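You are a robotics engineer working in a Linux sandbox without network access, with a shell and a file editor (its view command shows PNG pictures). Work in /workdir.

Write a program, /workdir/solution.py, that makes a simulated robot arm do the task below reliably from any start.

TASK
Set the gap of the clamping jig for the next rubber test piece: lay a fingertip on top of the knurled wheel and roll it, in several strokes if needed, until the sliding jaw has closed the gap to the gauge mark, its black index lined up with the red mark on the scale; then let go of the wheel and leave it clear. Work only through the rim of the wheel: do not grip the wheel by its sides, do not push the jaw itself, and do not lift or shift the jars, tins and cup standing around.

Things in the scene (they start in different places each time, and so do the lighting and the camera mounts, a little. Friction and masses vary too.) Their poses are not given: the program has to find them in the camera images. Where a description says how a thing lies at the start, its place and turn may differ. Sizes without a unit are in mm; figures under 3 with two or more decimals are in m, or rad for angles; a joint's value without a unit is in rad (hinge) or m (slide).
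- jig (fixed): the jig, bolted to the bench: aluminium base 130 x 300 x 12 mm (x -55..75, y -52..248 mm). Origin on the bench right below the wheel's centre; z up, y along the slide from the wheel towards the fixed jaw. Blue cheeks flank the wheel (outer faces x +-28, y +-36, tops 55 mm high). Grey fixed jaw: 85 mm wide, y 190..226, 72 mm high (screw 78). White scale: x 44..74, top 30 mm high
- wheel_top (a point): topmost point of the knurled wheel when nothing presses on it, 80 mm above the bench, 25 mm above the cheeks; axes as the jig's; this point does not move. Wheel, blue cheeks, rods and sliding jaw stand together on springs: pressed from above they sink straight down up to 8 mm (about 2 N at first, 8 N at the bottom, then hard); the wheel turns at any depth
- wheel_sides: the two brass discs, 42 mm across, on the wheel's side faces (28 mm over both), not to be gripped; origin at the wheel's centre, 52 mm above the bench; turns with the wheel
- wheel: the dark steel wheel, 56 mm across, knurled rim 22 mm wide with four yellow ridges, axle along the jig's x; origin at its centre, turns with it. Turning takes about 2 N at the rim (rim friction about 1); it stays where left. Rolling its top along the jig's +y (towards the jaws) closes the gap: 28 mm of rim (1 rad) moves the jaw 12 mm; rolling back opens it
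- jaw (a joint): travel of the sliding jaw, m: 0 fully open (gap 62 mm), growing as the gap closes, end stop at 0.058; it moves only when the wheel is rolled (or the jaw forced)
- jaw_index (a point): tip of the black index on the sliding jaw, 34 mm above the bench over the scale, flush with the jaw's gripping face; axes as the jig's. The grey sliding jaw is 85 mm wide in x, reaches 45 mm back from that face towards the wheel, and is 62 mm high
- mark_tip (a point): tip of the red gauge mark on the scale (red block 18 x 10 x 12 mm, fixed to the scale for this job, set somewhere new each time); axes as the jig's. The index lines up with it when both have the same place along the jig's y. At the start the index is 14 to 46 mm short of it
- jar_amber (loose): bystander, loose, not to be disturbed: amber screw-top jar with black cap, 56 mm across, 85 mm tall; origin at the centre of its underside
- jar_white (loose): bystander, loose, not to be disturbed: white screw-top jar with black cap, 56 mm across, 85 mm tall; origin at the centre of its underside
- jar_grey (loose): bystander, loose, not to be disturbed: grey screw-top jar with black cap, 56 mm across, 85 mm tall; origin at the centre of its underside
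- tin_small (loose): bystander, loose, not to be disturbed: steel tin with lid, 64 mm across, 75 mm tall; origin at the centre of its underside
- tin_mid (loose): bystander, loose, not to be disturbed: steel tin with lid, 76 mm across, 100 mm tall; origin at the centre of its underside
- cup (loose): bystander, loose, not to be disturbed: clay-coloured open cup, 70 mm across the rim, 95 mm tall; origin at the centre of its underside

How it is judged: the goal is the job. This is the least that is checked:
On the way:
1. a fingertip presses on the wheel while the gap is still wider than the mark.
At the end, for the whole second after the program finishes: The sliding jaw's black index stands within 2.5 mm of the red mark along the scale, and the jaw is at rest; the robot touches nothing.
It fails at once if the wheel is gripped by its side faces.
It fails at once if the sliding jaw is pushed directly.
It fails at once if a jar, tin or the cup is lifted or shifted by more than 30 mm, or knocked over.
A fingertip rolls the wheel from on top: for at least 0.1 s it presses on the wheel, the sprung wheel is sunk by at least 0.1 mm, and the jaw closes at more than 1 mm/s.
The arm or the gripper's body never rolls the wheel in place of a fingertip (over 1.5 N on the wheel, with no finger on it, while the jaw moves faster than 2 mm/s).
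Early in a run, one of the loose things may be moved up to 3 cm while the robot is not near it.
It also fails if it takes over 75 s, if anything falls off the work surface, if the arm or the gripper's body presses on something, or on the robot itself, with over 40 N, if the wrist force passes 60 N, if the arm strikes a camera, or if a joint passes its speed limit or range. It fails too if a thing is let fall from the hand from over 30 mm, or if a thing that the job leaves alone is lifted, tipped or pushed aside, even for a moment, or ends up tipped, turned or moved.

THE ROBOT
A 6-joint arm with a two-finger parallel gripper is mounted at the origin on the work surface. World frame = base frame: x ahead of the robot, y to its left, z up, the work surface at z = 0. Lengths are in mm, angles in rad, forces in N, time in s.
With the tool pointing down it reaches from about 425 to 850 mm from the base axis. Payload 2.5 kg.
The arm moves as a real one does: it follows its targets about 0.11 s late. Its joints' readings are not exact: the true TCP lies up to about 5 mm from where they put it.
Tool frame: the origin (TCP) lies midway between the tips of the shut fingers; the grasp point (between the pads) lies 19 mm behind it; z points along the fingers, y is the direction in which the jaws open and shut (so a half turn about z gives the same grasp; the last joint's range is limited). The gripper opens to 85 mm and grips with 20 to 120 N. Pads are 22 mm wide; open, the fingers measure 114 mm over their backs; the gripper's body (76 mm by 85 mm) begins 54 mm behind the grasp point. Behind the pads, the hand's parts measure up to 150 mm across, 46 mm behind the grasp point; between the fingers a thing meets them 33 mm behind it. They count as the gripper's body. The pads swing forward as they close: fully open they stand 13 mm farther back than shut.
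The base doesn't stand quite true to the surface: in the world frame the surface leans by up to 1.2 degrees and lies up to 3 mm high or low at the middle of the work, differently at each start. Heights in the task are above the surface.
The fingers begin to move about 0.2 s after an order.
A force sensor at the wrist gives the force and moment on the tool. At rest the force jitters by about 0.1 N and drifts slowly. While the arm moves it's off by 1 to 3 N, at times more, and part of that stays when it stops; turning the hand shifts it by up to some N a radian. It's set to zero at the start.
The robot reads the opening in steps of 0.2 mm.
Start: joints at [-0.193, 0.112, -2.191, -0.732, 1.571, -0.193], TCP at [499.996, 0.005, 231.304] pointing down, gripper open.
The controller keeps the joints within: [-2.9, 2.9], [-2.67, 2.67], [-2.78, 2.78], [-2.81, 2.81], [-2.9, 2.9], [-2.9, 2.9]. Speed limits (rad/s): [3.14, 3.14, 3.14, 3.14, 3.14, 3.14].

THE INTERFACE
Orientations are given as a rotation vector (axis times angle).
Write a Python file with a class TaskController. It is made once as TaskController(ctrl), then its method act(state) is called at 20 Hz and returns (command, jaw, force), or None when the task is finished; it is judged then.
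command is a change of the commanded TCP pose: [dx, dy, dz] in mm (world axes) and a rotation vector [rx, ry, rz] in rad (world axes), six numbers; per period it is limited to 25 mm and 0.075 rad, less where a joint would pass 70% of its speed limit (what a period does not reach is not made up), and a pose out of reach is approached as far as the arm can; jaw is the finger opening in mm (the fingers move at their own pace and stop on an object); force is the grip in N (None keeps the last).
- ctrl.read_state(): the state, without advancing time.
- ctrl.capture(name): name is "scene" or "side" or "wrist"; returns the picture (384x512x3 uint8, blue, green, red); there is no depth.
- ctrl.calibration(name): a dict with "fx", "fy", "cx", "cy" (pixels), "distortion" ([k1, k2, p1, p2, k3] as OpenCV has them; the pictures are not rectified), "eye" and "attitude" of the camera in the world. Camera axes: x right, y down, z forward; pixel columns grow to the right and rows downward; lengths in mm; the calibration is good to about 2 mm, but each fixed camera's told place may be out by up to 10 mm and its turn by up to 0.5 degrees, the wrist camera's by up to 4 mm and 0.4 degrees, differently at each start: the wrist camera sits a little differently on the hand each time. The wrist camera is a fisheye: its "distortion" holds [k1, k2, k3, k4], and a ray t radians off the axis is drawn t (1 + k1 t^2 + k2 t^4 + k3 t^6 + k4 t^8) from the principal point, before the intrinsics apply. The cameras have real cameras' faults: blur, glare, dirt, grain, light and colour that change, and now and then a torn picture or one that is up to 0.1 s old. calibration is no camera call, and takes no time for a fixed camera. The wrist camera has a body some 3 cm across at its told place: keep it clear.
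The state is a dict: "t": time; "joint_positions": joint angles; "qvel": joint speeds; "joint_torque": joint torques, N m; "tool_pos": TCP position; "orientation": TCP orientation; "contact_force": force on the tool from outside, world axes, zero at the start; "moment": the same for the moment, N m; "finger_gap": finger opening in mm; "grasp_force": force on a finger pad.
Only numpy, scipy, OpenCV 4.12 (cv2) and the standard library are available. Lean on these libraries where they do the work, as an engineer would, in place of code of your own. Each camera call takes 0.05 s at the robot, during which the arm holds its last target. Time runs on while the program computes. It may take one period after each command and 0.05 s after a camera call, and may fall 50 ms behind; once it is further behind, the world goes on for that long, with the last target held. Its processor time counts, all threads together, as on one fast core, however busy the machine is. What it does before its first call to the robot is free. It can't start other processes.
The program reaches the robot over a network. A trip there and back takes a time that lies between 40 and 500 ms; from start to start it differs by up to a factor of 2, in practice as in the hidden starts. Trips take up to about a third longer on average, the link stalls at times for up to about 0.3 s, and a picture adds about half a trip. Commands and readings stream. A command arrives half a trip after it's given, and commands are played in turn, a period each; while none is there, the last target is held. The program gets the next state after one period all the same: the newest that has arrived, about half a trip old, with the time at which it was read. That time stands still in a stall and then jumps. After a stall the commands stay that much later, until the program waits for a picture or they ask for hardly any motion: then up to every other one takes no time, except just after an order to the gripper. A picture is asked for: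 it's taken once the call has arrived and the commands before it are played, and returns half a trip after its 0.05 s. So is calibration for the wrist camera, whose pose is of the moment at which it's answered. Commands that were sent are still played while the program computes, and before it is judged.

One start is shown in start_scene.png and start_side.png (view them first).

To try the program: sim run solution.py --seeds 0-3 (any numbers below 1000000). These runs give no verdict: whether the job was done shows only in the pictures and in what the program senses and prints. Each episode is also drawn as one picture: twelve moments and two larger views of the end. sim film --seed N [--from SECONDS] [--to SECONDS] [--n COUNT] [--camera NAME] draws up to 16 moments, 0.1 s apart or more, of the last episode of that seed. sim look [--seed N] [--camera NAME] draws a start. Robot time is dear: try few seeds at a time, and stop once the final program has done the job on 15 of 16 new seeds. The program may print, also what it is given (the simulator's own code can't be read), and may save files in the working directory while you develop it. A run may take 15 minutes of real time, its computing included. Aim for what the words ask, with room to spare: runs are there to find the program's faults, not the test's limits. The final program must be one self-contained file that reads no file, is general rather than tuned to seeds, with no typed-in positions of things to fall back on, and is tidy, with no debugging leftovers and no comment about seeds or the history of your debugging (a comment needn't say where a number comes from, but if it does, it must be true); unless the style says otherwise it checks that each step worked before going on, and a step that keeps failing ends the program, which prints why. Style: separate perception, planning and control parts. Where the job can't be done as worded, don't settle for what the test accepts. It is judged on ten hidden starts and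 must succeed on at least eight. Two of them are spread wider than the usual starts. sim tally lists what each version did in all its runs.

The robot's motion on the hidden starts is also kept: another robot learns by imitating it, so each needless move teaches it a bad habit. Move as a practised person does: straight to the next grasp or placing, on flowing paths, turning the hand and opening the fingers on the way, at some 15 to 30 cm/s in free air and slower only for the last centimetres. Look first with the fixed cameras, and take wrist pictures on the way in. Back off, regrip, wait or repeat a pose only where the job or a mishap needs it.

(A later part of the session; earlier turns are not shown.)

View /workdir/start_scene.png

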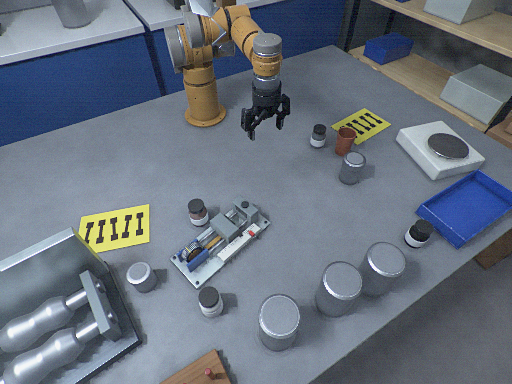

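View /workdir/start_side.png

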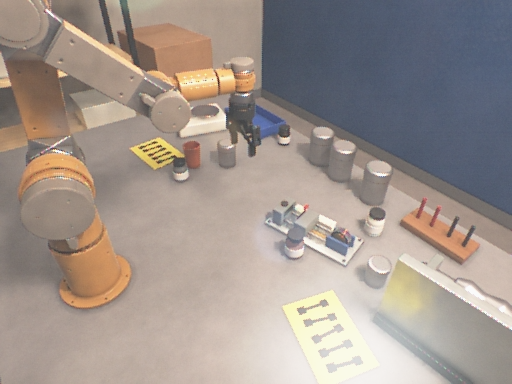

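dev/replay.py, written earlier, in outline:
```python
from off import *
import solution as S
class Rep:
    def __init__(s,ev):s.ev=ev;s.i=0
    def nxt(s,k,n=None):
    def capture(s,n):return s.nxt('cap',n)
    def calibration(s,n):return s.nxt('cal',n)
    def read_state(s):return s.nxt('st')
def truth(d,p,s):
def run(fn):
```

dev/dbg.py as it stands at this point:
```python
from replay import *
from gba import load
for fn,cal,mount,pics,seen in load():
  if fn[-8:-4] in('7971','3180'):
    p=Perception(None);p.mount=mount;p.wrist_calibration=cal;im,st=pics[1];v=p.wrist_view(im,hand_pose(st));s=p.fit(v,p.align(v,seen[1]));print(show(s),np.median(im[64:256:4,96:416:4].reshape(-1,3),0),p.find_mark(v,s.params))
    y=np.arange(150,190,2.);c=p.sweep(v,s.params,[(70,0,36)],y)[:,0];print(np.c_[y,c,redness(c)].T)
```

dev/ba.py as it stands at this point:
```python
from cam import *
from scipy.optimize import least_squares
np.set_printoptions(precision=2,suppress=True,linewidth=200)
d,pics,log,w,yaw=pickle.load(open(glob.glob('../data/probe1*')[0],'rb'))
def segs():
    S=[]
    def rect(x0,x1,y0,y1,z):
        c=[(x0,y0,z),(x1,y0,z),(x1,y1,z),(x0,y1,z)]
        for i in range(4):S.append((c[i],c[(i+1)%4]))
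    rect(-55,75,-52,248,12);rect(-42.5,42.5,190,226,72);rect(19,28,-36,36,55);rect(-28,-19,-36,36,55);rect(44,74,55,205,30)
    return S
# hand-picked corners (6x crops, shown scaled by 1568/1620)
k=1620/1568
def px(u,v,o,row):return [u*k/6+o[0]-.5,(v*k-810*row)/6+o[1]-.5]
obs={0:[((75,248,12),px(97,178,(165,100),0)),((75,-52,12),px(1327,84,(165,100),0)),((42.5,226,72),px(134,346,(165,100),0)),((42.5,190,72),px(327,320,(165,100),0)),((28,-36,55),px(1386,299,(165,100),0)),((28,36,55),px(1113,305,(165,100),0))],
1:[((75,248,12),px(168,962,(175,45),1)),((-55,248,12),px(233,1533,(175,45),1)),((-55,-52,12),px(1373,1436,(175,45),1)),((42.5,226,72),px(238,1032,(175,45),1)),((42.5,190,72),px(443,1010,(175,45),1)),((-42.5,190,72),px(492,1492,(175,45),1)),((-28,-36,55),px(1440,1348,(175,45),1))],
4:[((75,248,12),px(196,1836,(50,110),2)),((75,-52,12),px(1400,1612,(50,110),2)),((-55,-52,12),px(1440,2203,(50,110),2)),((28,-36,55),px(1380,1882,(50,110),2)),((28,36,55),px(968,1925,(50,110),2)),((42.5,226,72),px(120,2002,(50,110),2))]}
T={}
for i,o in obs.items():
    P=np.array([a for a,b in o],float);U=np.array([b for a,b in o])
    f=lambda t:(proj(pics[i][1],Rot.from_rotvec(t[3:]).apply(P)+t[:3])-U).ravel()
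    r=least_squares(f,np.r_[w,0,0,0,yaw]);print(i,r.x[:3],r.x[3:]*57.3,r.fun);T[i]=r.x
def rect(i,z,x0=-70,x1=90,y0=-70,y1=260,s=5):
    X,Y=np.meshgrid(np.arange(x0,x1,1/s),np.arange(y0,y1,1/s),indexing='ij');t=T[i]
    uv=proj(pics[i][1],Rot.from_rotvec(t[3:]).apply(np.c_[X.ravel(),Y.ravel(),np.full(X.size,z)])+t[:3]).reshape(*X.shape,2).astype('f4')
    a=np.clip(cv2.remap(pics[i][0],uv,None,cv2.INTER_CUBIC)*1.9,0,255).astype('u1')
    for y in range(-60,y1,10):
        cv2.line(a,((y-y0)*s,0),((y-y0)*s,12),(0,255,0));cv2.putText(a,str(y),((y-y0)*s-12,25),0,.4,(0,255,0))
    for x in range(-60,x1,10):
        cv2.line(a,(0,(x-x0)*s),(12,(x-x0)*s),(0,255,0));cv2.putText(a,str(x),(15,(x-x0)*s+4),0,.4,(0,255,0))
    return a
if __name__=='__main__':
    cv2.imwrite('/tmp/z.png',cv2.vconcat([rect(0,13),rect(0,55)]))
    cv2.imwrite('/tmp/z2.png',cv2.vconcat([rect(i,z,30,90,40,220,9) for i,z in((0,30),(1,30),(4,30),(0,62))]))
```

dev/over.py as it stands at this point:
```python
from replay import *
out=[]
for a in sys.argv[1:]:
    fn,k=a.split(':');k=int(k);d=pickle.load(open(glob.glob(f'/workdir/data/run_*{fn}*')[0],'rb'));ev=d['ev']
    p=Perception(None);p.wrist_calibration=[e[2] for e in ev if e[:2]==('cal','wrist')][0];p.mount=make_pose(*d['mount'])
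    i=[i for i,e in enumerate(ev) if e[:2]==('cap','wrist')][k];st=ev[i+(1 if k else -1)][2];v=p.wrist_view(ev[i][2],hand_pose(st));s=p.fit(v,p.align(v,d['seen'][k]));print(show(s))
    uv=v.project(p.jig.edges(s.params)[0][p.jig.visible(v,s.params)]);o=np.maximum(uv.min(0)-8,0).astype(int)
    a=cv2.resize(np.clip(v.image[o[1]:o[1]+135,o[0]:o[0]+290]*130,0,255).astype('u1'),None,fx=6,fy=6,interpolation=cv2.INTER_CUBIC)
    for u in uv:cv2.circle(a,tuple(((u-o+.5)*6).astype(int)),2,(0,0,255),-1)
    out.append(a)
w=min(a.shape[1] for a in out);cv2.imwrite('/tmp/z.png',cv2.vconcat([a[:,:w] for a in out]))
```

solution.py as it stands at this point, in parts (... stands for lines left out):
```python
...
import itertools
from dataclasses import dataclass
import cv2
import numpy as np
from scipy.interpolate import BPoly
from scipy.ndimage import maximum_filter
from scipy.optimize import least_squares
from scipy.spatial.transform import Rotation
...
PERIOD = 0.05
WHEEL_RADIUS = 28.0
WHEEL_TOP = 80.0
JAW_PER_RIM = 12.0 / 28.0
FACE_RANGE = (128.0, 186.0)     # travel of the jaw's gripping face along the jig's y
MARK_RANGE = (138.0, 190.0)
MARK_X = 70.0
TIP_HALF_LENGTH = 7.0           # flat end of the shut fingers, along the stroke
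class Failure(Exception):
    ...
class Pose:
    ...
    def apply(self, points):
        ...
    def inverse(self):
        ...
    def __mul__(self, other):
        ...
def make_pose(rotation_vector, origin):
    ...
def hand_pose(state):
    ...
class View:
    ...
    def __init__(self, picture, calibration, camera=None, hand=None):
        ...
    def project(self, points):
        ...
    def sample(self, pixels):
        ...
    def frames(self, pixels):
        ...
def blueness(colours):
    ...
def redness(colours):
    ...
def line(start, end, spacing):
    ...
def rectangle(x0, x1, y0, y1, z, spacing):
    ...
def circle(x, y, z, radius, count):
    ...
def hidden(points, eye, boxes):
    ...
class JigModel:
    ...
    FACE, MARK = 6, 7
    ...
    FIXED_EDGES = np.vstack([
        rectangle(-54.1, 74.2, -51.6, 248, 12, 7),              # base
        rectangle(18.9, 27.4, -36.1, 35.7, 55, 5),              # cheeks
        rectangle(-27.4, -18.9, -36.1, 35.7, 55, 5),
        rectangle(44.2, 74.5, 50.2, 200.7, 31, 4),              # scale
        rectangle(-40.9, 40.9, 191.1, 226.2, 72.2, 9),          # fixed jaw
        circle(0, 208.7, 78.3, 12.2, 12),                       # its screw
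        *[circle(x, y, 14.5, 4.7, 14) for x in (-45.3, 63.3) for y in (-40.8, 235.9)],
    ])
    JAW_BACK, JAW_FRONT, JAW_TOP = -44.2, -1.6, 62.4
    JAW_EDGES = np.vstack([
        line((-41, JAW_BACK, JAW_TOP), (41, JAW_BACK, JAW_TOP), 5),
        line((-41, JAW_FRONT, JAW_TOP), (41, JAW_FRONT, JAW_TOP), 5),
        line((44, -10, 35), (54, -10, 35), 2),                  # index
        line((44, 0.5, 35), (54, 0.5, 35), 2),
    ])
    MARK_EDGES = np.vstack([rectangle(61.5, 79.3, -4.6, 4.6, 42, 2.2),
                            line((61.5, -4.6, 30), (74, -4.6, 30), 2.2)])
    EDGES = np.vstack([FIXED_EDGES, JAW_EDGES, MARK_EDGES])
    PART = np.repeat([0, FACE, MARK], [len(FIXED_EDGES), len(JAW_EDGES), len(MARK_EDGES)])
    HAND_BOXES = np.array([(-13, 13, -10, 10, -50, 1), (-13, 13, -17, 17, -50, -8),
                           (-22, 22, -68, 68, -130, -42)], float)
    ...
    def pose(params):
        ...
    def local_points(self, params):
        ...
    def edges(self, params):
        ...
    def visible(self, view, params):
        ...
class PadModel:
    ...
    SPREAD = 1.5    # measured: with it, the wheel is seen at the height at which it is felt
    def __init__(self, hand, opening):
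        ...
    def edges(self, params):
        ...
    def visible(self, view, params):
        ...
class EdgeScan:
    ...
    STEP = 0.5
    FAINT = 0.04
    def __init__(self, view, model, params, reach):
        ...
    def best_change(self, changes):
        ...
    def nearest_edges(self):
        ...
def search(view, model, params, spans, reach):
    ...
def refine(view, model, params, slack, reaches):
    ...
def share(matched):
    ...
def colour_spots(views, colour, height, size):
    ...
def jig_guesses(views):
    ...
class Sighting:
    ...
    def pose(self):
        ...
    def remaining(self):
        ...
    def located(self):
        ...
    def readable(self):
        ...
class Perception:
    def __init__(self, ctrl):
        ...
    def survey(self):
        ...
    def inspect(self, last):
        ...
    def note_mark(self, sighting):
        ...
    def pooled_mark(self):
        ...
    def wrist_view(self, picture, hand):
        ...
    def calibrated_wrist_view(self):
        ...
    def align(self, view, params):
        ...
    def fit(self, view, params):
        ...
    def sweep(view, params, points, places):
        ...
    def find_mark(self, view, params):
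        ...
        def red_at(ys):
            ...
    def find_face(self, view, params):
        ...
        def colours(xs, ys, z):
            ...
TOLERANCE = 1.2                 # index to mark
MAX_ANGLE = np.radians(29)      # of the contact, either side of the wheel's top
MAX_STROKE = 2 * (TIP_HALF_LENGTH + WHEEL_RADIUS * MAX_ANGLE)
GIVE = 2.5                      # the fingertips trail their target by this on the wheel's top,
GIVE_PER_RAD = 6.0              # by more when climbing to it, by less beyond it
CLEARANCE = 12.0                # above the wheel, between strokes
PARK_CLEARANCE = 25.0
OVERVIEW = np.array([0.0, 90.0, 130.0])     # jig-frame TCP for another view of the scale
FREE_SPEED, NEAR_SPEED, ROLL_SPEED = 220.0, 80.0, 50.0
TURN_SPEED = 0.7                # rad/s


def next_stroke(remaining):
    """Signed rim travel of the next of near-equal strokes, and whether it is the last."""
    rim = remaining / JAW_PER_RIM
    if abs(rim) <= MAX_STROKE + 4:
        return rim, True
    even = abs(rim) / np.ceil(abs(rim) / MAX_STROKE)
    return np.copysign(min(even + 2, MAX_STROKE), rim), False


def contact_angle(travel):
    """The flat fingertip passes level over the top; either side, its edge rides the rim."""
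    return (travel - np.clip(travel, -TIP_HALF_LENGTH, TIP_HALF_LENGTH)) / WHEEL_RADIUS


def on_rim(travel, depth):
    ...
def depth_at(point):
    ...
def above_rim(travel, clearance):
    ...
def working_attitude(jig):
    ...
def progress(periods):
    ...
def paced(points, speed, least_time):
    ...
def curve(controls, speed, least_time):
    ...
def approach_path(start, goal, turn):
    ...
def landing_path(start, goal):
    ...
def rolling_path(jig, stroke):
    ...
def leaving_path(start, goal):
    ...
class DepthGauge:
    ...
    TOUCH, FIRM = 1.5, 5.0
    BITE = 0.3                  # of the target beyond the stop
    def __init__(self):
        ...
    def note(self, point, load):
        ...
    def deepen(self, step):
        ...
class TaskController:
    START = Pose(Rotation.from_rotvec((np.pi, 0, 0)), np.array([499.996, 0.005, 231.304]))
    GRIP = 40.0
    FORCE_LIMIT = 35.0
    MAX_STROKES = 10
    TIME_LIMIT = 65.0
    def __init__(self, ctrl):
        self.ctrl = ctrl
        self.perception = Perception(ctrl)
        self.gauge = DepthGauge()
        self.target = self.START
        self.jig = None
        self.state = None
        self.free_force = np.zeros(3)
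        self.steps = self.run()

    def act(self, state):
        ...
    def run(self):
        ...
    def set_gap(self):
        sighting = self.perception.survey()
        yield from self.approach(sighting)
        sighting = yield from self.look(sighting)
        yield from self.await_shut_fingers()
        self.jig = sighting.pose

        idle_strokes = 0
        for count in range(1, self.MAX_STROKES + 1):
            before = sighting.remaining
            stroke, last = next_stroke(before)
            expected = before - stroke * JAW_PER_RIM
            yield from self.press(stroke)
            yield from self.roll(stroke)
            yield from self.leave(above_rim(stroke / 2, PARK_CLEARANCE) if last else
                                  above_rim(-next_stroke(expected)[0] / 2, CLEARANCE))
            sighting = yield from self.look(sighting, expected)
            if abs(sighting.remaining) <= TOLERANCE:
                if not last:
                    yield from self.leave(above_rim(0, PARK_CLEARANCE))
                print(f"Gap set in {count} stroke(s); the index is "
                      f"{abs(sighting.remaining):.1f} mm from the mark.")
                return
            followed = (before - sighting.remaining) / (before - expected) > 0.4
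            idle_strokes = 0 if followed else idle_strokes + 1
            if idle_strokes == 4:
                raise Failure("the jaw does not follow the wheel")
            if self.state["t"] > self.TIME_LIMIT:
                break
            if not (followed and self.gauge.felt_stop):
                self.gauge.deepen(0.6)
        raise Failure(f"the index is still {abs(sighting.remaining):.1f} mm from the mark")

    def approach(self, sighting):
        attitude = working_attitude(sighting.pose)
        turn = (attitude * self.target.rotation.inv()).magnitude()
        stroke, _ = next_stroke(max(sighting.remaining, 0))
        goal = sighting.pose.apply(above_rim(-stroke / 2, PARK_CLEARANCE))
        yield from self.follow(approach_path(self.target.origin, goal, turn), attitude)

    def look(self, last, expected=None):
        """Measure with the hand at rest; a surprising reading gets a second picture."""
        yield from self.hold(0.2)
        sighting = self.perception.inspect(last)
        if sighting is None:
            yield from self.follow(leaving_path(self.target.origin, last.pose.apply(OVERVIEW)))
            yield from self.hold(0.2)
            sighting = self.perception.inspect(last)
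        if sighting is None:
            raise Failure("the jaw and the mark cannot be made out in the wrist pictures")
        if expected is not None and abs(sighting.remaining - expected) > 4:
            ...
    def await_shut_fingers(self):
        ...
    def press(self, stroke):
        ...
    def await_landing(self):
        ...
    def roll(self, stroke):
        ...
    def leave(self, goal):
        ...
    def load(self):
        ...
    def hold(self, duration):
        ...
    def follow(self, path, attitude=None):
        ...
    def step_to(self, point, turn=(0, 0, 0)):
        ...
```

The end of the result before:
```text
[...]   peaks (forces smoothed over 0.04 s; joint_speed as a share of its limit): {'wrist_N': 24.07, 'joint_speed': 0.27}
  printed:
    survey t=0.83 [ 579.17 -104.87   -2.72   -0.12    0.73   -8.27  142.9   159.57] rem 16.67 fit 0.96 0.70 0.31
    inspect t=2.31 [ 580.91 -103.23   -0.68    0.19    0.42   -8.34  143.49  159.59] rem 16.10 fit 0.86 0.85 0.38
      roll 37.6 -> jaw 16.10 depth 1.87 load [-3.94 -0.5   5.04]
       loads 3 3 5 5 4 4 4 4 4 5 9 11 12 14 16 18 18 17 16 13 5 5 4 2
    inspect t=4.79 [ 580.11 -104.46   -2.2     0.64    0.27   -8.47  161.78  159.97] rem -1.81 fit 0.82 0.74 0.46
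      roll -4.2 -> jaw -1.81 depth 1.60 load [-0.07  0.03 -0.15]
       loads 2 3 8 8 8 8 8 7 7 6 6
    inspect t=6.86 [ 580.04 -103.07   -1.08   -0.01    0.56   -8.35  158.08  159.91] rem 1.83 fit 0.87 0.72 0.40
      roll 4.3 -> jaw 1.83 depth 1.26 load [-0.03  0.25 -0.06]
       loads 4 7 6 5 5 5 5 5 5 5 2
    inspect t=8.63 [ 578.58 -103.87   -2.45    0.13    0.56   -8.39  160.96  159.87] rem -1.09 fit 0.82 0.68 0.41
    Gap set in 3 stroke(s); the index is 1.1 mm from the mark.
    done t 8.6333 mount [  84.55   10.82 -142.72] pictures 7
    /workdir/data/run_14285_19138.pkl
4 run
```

```bash
cd /workdir; python3 - <<'E'
s=open('solution.py').read()
def rep(a,b):
    global s
    assert s.count(a)==1,a
    s=s.replace(a,b)
def between(a,b,new):
    global s
    i=s.index(a);j=s.index(b,i) if b else len(s);s=s[:i]+new+s[j:]
between("def next_stroke","def contact_angle",'''class StrokePlanner:
    """Splits the jaw's travel into near-equal strokes, and learns how far they carry."""

    def __init__(self):
        self.surplus = 2.0      # the rim turns this much farther than the stroke's length

    def plan(self, remaining):
        """The next stroke, signed, along the rim, and what should remain after it."""
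        rim, longest = abs(remaining) / JAW_PER_RIM, MAX_STROKE + self.surplus
        if rim > longest + 4:
            rim = min(rim / np.ceil(rim / longest) + 2, longest)
            remaining_after = remaining - np.copysign(rim * JAW_PER_RIM, remaining)
        else:
            remaining_after = 0.0
        return np.copysign(max(rim - self.surplus, 0.3), remaining), remaining_after

    def learn(self, overshoot):
        """Take in how much farther than planned the jaw went."""
        change = np.clip(0.5 * overshoot / JAW_PER_RIM, -1.5, 1.5)
        self.surplus = np.clip(self.surplus + change, -2.0, 4.0)


''')
rep("        self.gauge = DepthGauge()\n","        self.planner = StrokePlanner()\n        self.gauge = DepthGauge()\n")
between("        idle_strokes = 0\n        for","    def approach(",'''        idle_strokes = 0
        for count in range(1, self.MAX_STROKES + 1):
            before = sighting.remaining
            stroke, expected = self.planner.plan(before)
            last = expected == 0
            yield from self.press(stroke)
            yield from self.roll(stroke)
            yield from self.leave(above_rim(stroke / 2, PARK_CLEARANCE) if last else
                                  above_rim(-self.planner.plan(expected)[0] / 2, CLEARANCE))
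            sighting = yield from self.look(sighting, expected)
            if abs(sighting.remaining) <= TOLERANCE:
                if not last:
                    yield from self.leave(above_rim(0, PARK_CLEARANCE))
                print(f"Gap set in {count} stroke(s); the index is "
                      f"{abs(sighting.remaining):.1f} mm from the mark.")
                return
            followed = (before - sighting.remaining) / (before - expected) > 0.4
            idle_strokes = 0 if followed else idle_strokes + 1
            if idle_strokes == 4:
                raise Failure("the jaw does not follow the wheel")
            if self.state["t"] > self.TIME_LIMIT:
                break
            self.planner.learn((expected - sighting.remaining) * np.sign(stroke))
            if not self.gauge.felt_stop or idle_strokes > 1:
                self.gauge.deepen(0.6)
        raise Failure(f"the index is still {abs(sighting.remaining):.1f} mm from the mark")

''')
rep("stroke, _ = next_stroke(max(sighting.remaining, 0))","stroke, _ = self.planner.plan(abs(sighting.remaining))")
open('solution.py','w').write(s)
E
sim run dev/wrap.py --seeds 17-24 | grep -v -e drawn -e "done t"; cd dev;  OMP_NUM_THREADS=1 python3 replay.py | grep -v marks | tail -15
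```

```text
seed 17: ran (11.66 s, 0.07 s of it while the program computed)
  peaks (forces smoothed over 0.04 s; joint_speed as a share of its limit): {'wrist_N': 19.74, 'joint_speed': 0.22}
  printed:
    survey t=0.80 [ 529.18 -161.91   -4.97    0.51    0.25   -7.41  136.53  164.23] rem 27.69 fit 0.93 0.71 0.59
    inspect t=2.38 [ 531.43 -159.63   -3.41    0.97    0.56   -7.37  137.94  164.81] rem 26.87 fit 0.90 0.85 0.30
      roll 31.3 -> jaw 13.43 depth 2.70 load [-2.28  0.66  3.59]
       loads 4 4 3 4 4 4 4 4 4 4 6 10 13 15 16 14 11 10 9 6 3 3
    inspect t=4.91 [ 531.19 -159.77   -3.68    1.09    0.66   -7.33  152.08  165.12] rem 13.03 fit 0.88 0.82 0.33
      roll 28.9 -> jaw 12.40 depth 2.38 load [-0.17 -0.04  0.62]
       loads 2 4 7 7 8 10 14 15 15 14 14 14 14 14 9 3 3
    inspect t=6.70 [ 529.85 -159.44   -3.88    0.99    0.8    -7.29  163.27  165.12] rem 1.86 fit 0.87 0.82 0.34
      roll 4.4 -> jaw 1.87 depth 2.42 load [0.34 0.29 0.21]
       loads 2 6 5 7 9 9 8 7 8 9 9 3
    inspect t=8.75 [ 531.44 -160.17   -3.59    1.04    0.4    -7.32  165.53  165.19] rem -0.34 fit 0.85 0.77 0.34
    Gap set in 3 stroke(s); the index is 0.3 mm from the mark.
    /workdir/data/run_14337_22433.pkl
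seed 18: ran (9.16 s, 0.05 s of it while the program computed)
  peaks (forces smoothed over 0.04 s; joint_speed as a share of its limit): {'wrist_N': 10.75, 'joint_speed': 0.43}
  printed:
    survey t=0.78 [484.69 -28.16  -3.07   0.77   0.08 -22.18 142.8  167.93] rem 25.13 fit 0.90 0.88 0.26
       loads 2 2 2
    inspect t=1.89 [486.13 -28.88  -1.96   0.9   -0.54 -22.2  142.76 168.08] rem 25.33 fit 0.85 0.98 0.31
      roll 29.5 -> jaw 12.66 depth 1.48 load [-3.05 -0.05  8.1 ]
       loads 3 3 8 9 8 8 8 8 8 8 8 10 10 9 7 4 4 4 3 3 3
    inspect t=4.49 [485.98 -29.08  -1.44   0.84  -0.41 -22.13 155.42 168.19] rem 12.77 fit 0.83 0.79 0.30
      roll 28.9 -> jaw 12.39 depth 1.27 load [ 0.57 -0.29  0.9 ]
       loads 2 2 6 6 6 7 9 10 8 6 3 4 3 3 3 3
    inspect t=6.35 [485.56 -29.49  -2.58   1.06  -0.5  -22.16 168.53 168.29] rem -0.24 fit 0.88 0.95 0.30
    Gap set in 2 stroke(s); the index is 0.2 mm from the mark.
    /workdir/data/run_14334_22432.pkl
seed 19: ran (9.06 s, 0.11 s of it while the program computed)
  peaks (forces smoothed over 0.04 s; joint_speed as a share of its limit): {'wrist_N': 22.46, 'joint_speed': 0.38}
  printed:
    survey t=0.72 [513.86 -22.22  -5.26   1.31   0.04 -23.43 136.26 171.01] rem 34.75 fit 0.95 0.79 0.29
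       loads 2
    inspect t=1.74 [513.32 -22.62  -4.12   1.11  -0.03 -23.5  137.06 171.26] rem 34.20 fit 0.90 0.72 0.42
      roll 39.9 -> jaw 17.10 depth 1.35 load [-9.27 -0.82 11.36]
       loads 4 4 4 4 11 11 11 11 11 11 11 10 12 14 16 19 20 15 11 8 6 5 4 5 5 5 5
    inspect t=4.44 [513.84 -22.78  -3.07   1.12   0.36 -23.37 154.36 171.27] rem 16.90 fit 0.90 0.64 0.50
      roll 38.2 -> jaw 16.38 depth 0.69 load [ 0.14 -0.13  0.03]
       loads 4 4 5 5 4 7 9 12 13 13 9 4 4 4 4 5 5 5 4
    inspect t=6.35 [513.33 -23.38  -3.95   1.25  -0.04 -23.44 171.85 171.27] rem -0.59 fit 0.92 0.85 0.40
    Gap set in 2 stroke(s); the index is 0.6 mm from the mark.
    /workdir/data/run_14333_22435.pkl
seed 20: ran (7.7 s, 0.18 s of it while the program computed)
  peaks (forces smoothed over 0.04 s; joint_speed as a share of its limit): {'wrist_N': 11.56, 'joint_speed': 0.21}
  printed:
    survey t=0.78 [ 567.48 -223.34   -2.05   -0.1     0.42    0.83  140.98  160.02] rem 19.05 fit 0.93 0.98 0.49
    inspect t=2.54 [ 569.9  -220.34   -0.49    0.07   -0.26    0.8   141.84  160.22] rem 18.39 fit 0.87 0.62 0.46
      roll 40.9 -> jaw 17.53 depth 0.78 load [-3.   -1.08  6.23]
       loads 2 4 5 6 7 6 6 6 6 4 6 7 8 8 9 9 9 9 8 9 9 6 2 4 3
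    inspect t=5.05 [ 569.99 -221.61   -0.98    0.37   -0.21    0.8   159.45  160.4 ] rem 0.95 fit 0.82 0.90 0.50
    Gap set in 1 stroke(s); the index is 1.0 mm from the mark.
    /workdir/data/run_14332_22436.pkl
seed 21: ran (11.02 s, 0.08 s of it while the program computed)
  peaks (forces smoothed over 0.04 s; joint_speed as a share of its limit): {'wrist_N': 17.69, 'joint_speed': 0.33}
  printed:
    survey t=0.93 [536.98 -24.2   -3.59  -0.8    1.19 -21.56 133.39 175.27] rem 41.88 fit 0.92 0.83 0.36
       loads 2 2
    inspect t=1.99 [536.6  -23.76  -2.29  -0.7    1.34 -21.65 132.59 175.13] rem 42.54 fit 0.88 1.00 0.30
      roll 33.1 -> jaw 14.18 depth 1.60 load [-5.61  1.03 10.03]
       loads 2 2 2 5 10 11 10 11 11 11 11 10 12 15 16 13 7 8 7 6 6 5 5 3 2 2 2 2
    inspect t=4.45 [537.15 -23.86  -2.17  -0.65   1.25 -21.54 147.09 175.19] rem 28.10 fit 0.86 0.95 0.39
      roll 33.5 -> jaw 14.35 depth 0.99 load [ 0.53 -0.81  0.52]
       loads 4 4 3 4 4 5 8 8 6 4 4 3 3 3 3 3 3
    inspect t=6.45 [537.12 -24.    -2.11  -0.71   1.26 -21.55 162.11 175.16] rem 13.05 fit 0.89 1.00 0.33
      roll 29.0 -> jaw 12.43 depth 0.99 load [0.08 0.11 1.44]
       loads 4 4 4 5 5 5 3 3 3 4 4 4 3 4 4 4 2
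    inspect t=8.23 [535.32 -24.44  -3.73  -0.47   1.48 -21.62 175.9  175.27] rem -0.63 fit 0.88 0.90 0.41
    Gap set in 3 stroke(s); the index is 0.6 mm from the mark.
    /workdir/data/run_14345_23714.pkl
seed 22: ran (11.78 s, 0.05 s of it while the program computed)
  peaks (forces smoothed over 0.04 s; joint_speed as a share of its limit): {'wrist_N': 13.66, 'joint_speed': 0.25}
  printed:
    survey t=0.79 [ 558.22 -128.06   -5.35   -0.05    0.67    7.64  135.42  174.85] rem 39.43 fit 0.93 0.88 0.37
       loads 2
    inspect t=2.23 [ 558.98 -126.24   -2.55    0.05    0.89    7.65  135.88  174.94] rem 39.07 fit 0.89 0.93 0.24
      roll 30.4 -> jaw 13.02 depth 2.70 load [-1.37  0.31  2.51]
       loads 3 3 3 2 3 3 3 3 3 3 4 4 4 4 4 3 3 3 3 2
    inspect t=4.60 [ 558.58 -126.28   -3.71    0.16    0.89    7.65  149.19  175.01] rem 25.82 fit 0.89 0.82 0.28
      roll 30.9 -> jaw 13.23 depth 3.58 load [-2.28 -0.02  5.94]
       loads 4 4 6 4 4 4 4 4 4 3 5 8 9 9 9 9 9 9 8 8 7 5 5 2
    inspect t=7.11 [ 557.93 -125.94   -4.27    0.21    1.19    7.68  162.54  175.09] rem 12.55 fit 0.91 0.97 0.25
      roll 28.6 -> jaw 12.25 depth 3.47 load [-0.18 -0.27 -0.99]
       loads 8 6 6 7 8 10 11 11 10 10 10 10 8
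    inspect t=8.91 [ 557.45 -126.03   -4.55    0.25    1.14    7.69  174.03  175.2 ] rem 1.17 fit 0.91 0.95 0.40
    Gap set in 3 stroke(s); the index is 1.2 mm from the mark.
    /workdir/data/run_14348_23765.pkl
seed 23: ran (10.52 s)
  peaks (forces smoothed over 0.04 s; joint_speed as a share of its limit): {'wrist_N': 12.8, 'joint_speed': 0.35}
  printed:
    survey t=0.49 [ 454.1  -103.81    0.15    0.05   -0.16  -20.56  131.62  172.52] rem 40.90 fit 0.85 0.83 0.24
    inspect t=1.76 [ 456.5  -103.18    0.84   -0.62   -0.82  -20.36  130.86  171.62] rem 40.76 fit 0.71 0.56 0.24
      roll 31.7 -> jaw 13.59 depth 2.70 load [-1.28  0.44  3.35]
       loads 2 3 3 3 4 4 4 4 7 10 10 10 10 8 7 3 3 3 3 3
    inspect t=4.13 [ 456.44 -103.28    1.12   -0.57   -0.33  -20.42  145.72  171.52] rem 25.79 fit 0.78 0.67 0.21
      roll 29.5 -> jaw 12.63 depth 2.43 load [-0.14 -0.24  0.29]
       loads 2 3 6 5 7 9 9 9 8 7 5 3 2 3 2 2
    inspect t=6.00 [ 456.32 -103.12    0.9    -0.44   -0.3   -20.46  158.6   171.48] rem 12.88 fit 0.77 0.67 0.23
      roll 28.4 -> jaw 12.18 depth 2.40 load [ 0.77 -1.09 -0.15]
       loads 4 4 8 8 8 10 11 12 10 9 6 4 3 3 3 3 3
    inspect t=7.82 [ 455.11 -103.22   -0.14   -0.5    -0.73  -20.43  171.58  171.5 ] rem -0.08 fit 0.75 0.63 0.23
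    Gap set in 3 stroke(s); the index is 0.1 mm from the mark.
    /workdir/data/run_14346_23819.pkl
seed 24: ran (7.57 s, 0.37 s of it while the program computed)
  peaks (forces smoothed over 0.04 s; joint_speed as a share of its limit): {'wrist_N': 2.27, 'joint_speed': 0.25}
  printed:
    survey t=0.93 [ 570.46 -133.93  -11.42    0.33   -1.13    0.53  132.18  167.3 ] rem 35.12 fit 0.88 0.93 0.29
    UNREADABLE
    UNREADABLE
    Stopped: the jaw and the mark cannot be made out in the wrist pictures.
    /workdir/data/run_14347_24227.pkl
8 run
4189_12912 stop,y0 [2.15 0.18] truth -1.30 [38.8  38.67 23.83 10.44 -0.75] min fits [0.81 0.78 0.2 ]
4190_12910 stop,y0 [0.56 0.99] truth -0.47 [34.04 33.47 15.21  2.78 -0.22] min fits [0.86 0.59 0.45]
4194_12909 stop,y0 [2.31 1.49] truth 0.87 [41.68 41.52 26.42 11.48 -2.16  1.85 -1.59  1.09] min fits [0.84 0.64 0.35]
4198_14382 stop,y0 [0.89 0.07] truth -1.46 [26.77 26.55 11.81 -1.04] min fits [0.81 0.65 0.43]
4199_14499 stop,y0 [-0.57 -0.06] truth -0.20 [29.51 27.65 13.24 -0.84] min fits [0.84 0.79 0.29]
4281_19139 stop,y0 [-0.72  0.28] truth -0.16 [29.51 27.65 13.03 -0.51] min fits [0.85 0.77 0.28]
4282_19136 stop,y0 [0.55 0.91] truth 0.06 [34.04 33.47 14.95 -0.43] min fits [0.86 0.62 0.44]
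4284_19137 stop,y0 [2.23 1.45] truth 0.74 [41.68 41.52 26.46 11.78 -1.65  0.98] min fits [0.85 0.64 0.35]
4285_19138 stop,y0 [0.97 2.14] truth -1.35 [16.67 16.1  -1.81  1.83 -1.09] min fits [0.82 0.68 0.38]
4332_22436 stop,y0 [ 0.77 -0.44] truth 1.28 [19.05 18.39  0.95] min fits [0.82 0.62 0.46]
4333_22435 stop,y0 [0.34 1.29] truth -0.78 [34.75 34.2  16.9  -0.59] min fits [0.9  0.64 0.4 ]
4334_22432 stop,y0 [0.98 0.77] truth -0.12 [25.13 25.33 12.77 -0.24] min fits [0.83 0.79 0.3 ]
4337_22433 stop,y0 [ 2.06 -0.53] truth -0.22 [27.69 26.87 13.03  1.86 -0.34] min fits [0.85 0.77 0.3 ]
4345_23714 stop,y0 [0.83 1.37] truth -0.58 [41.88 42.54 28.1  13.05 -0.63] min fits [0.86 0.9  0.3 ]
4346_23819 stop,y0 [2.13 0.87] truth 1.31 [40.9  40.76 25.79 12.88 -0.08] min fits [0.71 0.56 0.21]
Traceback (most recent call last):
  File "/workdir/dev/replay.py", line 33, in <module>
    ss,x,t,_=run(fn);A.append((*x,ss[-1].remaining-t,ss[0].remaining-ss[1].remaining,np.std([s.params[7] for s in ss[1:]]),np.std([s.params[2] for s in ss[1:]])))
             ~~~^^^^
  File "/workdir/dev/replay.py", line 23, in run
    while 1:ss.append(p.inspect(ss[-1]))
                      ~~~~~~~~~^^^^^^^^
  File "/workdir/solution.py", line 388, in inspect
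    sighting = self.fit(view, search(view, self.jig, last.params,
                                                     ^^^^^^^^^^^
AttributeError: 'NoneType' object has no attribute 'params'
```

```bash
cd /workdir/dev; cat > dbg.py <<'E'
from replay import *
d=pickle.load(open(glob.glob('/workdir/data/run_*24227*')[0],'rb'));ev=d['ev']
im=[e[2] for e in ev if e[:2]==('cap','wrist')]
d2=pickle.load(open(glob.glob('/workdir/data/run_*23819*')[0],'rb'));im.append([e[2] for e in d2['ev'] if e[:2]==('cap','wrist')][1])
cv2.imwrite('/tmp/z2.png',cv2.vconcat([cv2.hconcat(im[:3]),cv2.hconcat(im[3:6])]))
E
python3 dbg.py; sed -i "s/d\['seen'\]\[k\]/d['seen'][0]/" over.py; python3 over.py 24227:1 24227:3 23819:1
```

View /tmp/z2.png

View /tmp/z.png

```text
[ 575.29 -138.54   -1.12    1.04   -0.14    0.54  132.    158.69] rem 26.68 fit 0.43 0.72 0.03
[ 574.66 -139.29   -2.44    1.25   -0.24    0.05  132.66  164.22] rem 31.56 fit 0.71 0.53 0.02
[ 456.52 -103.18    0.8    -0.59   -0.86  -20.36  130.73  170.7 ] rem 39.98 fit 0.72 0.63 0.23
```

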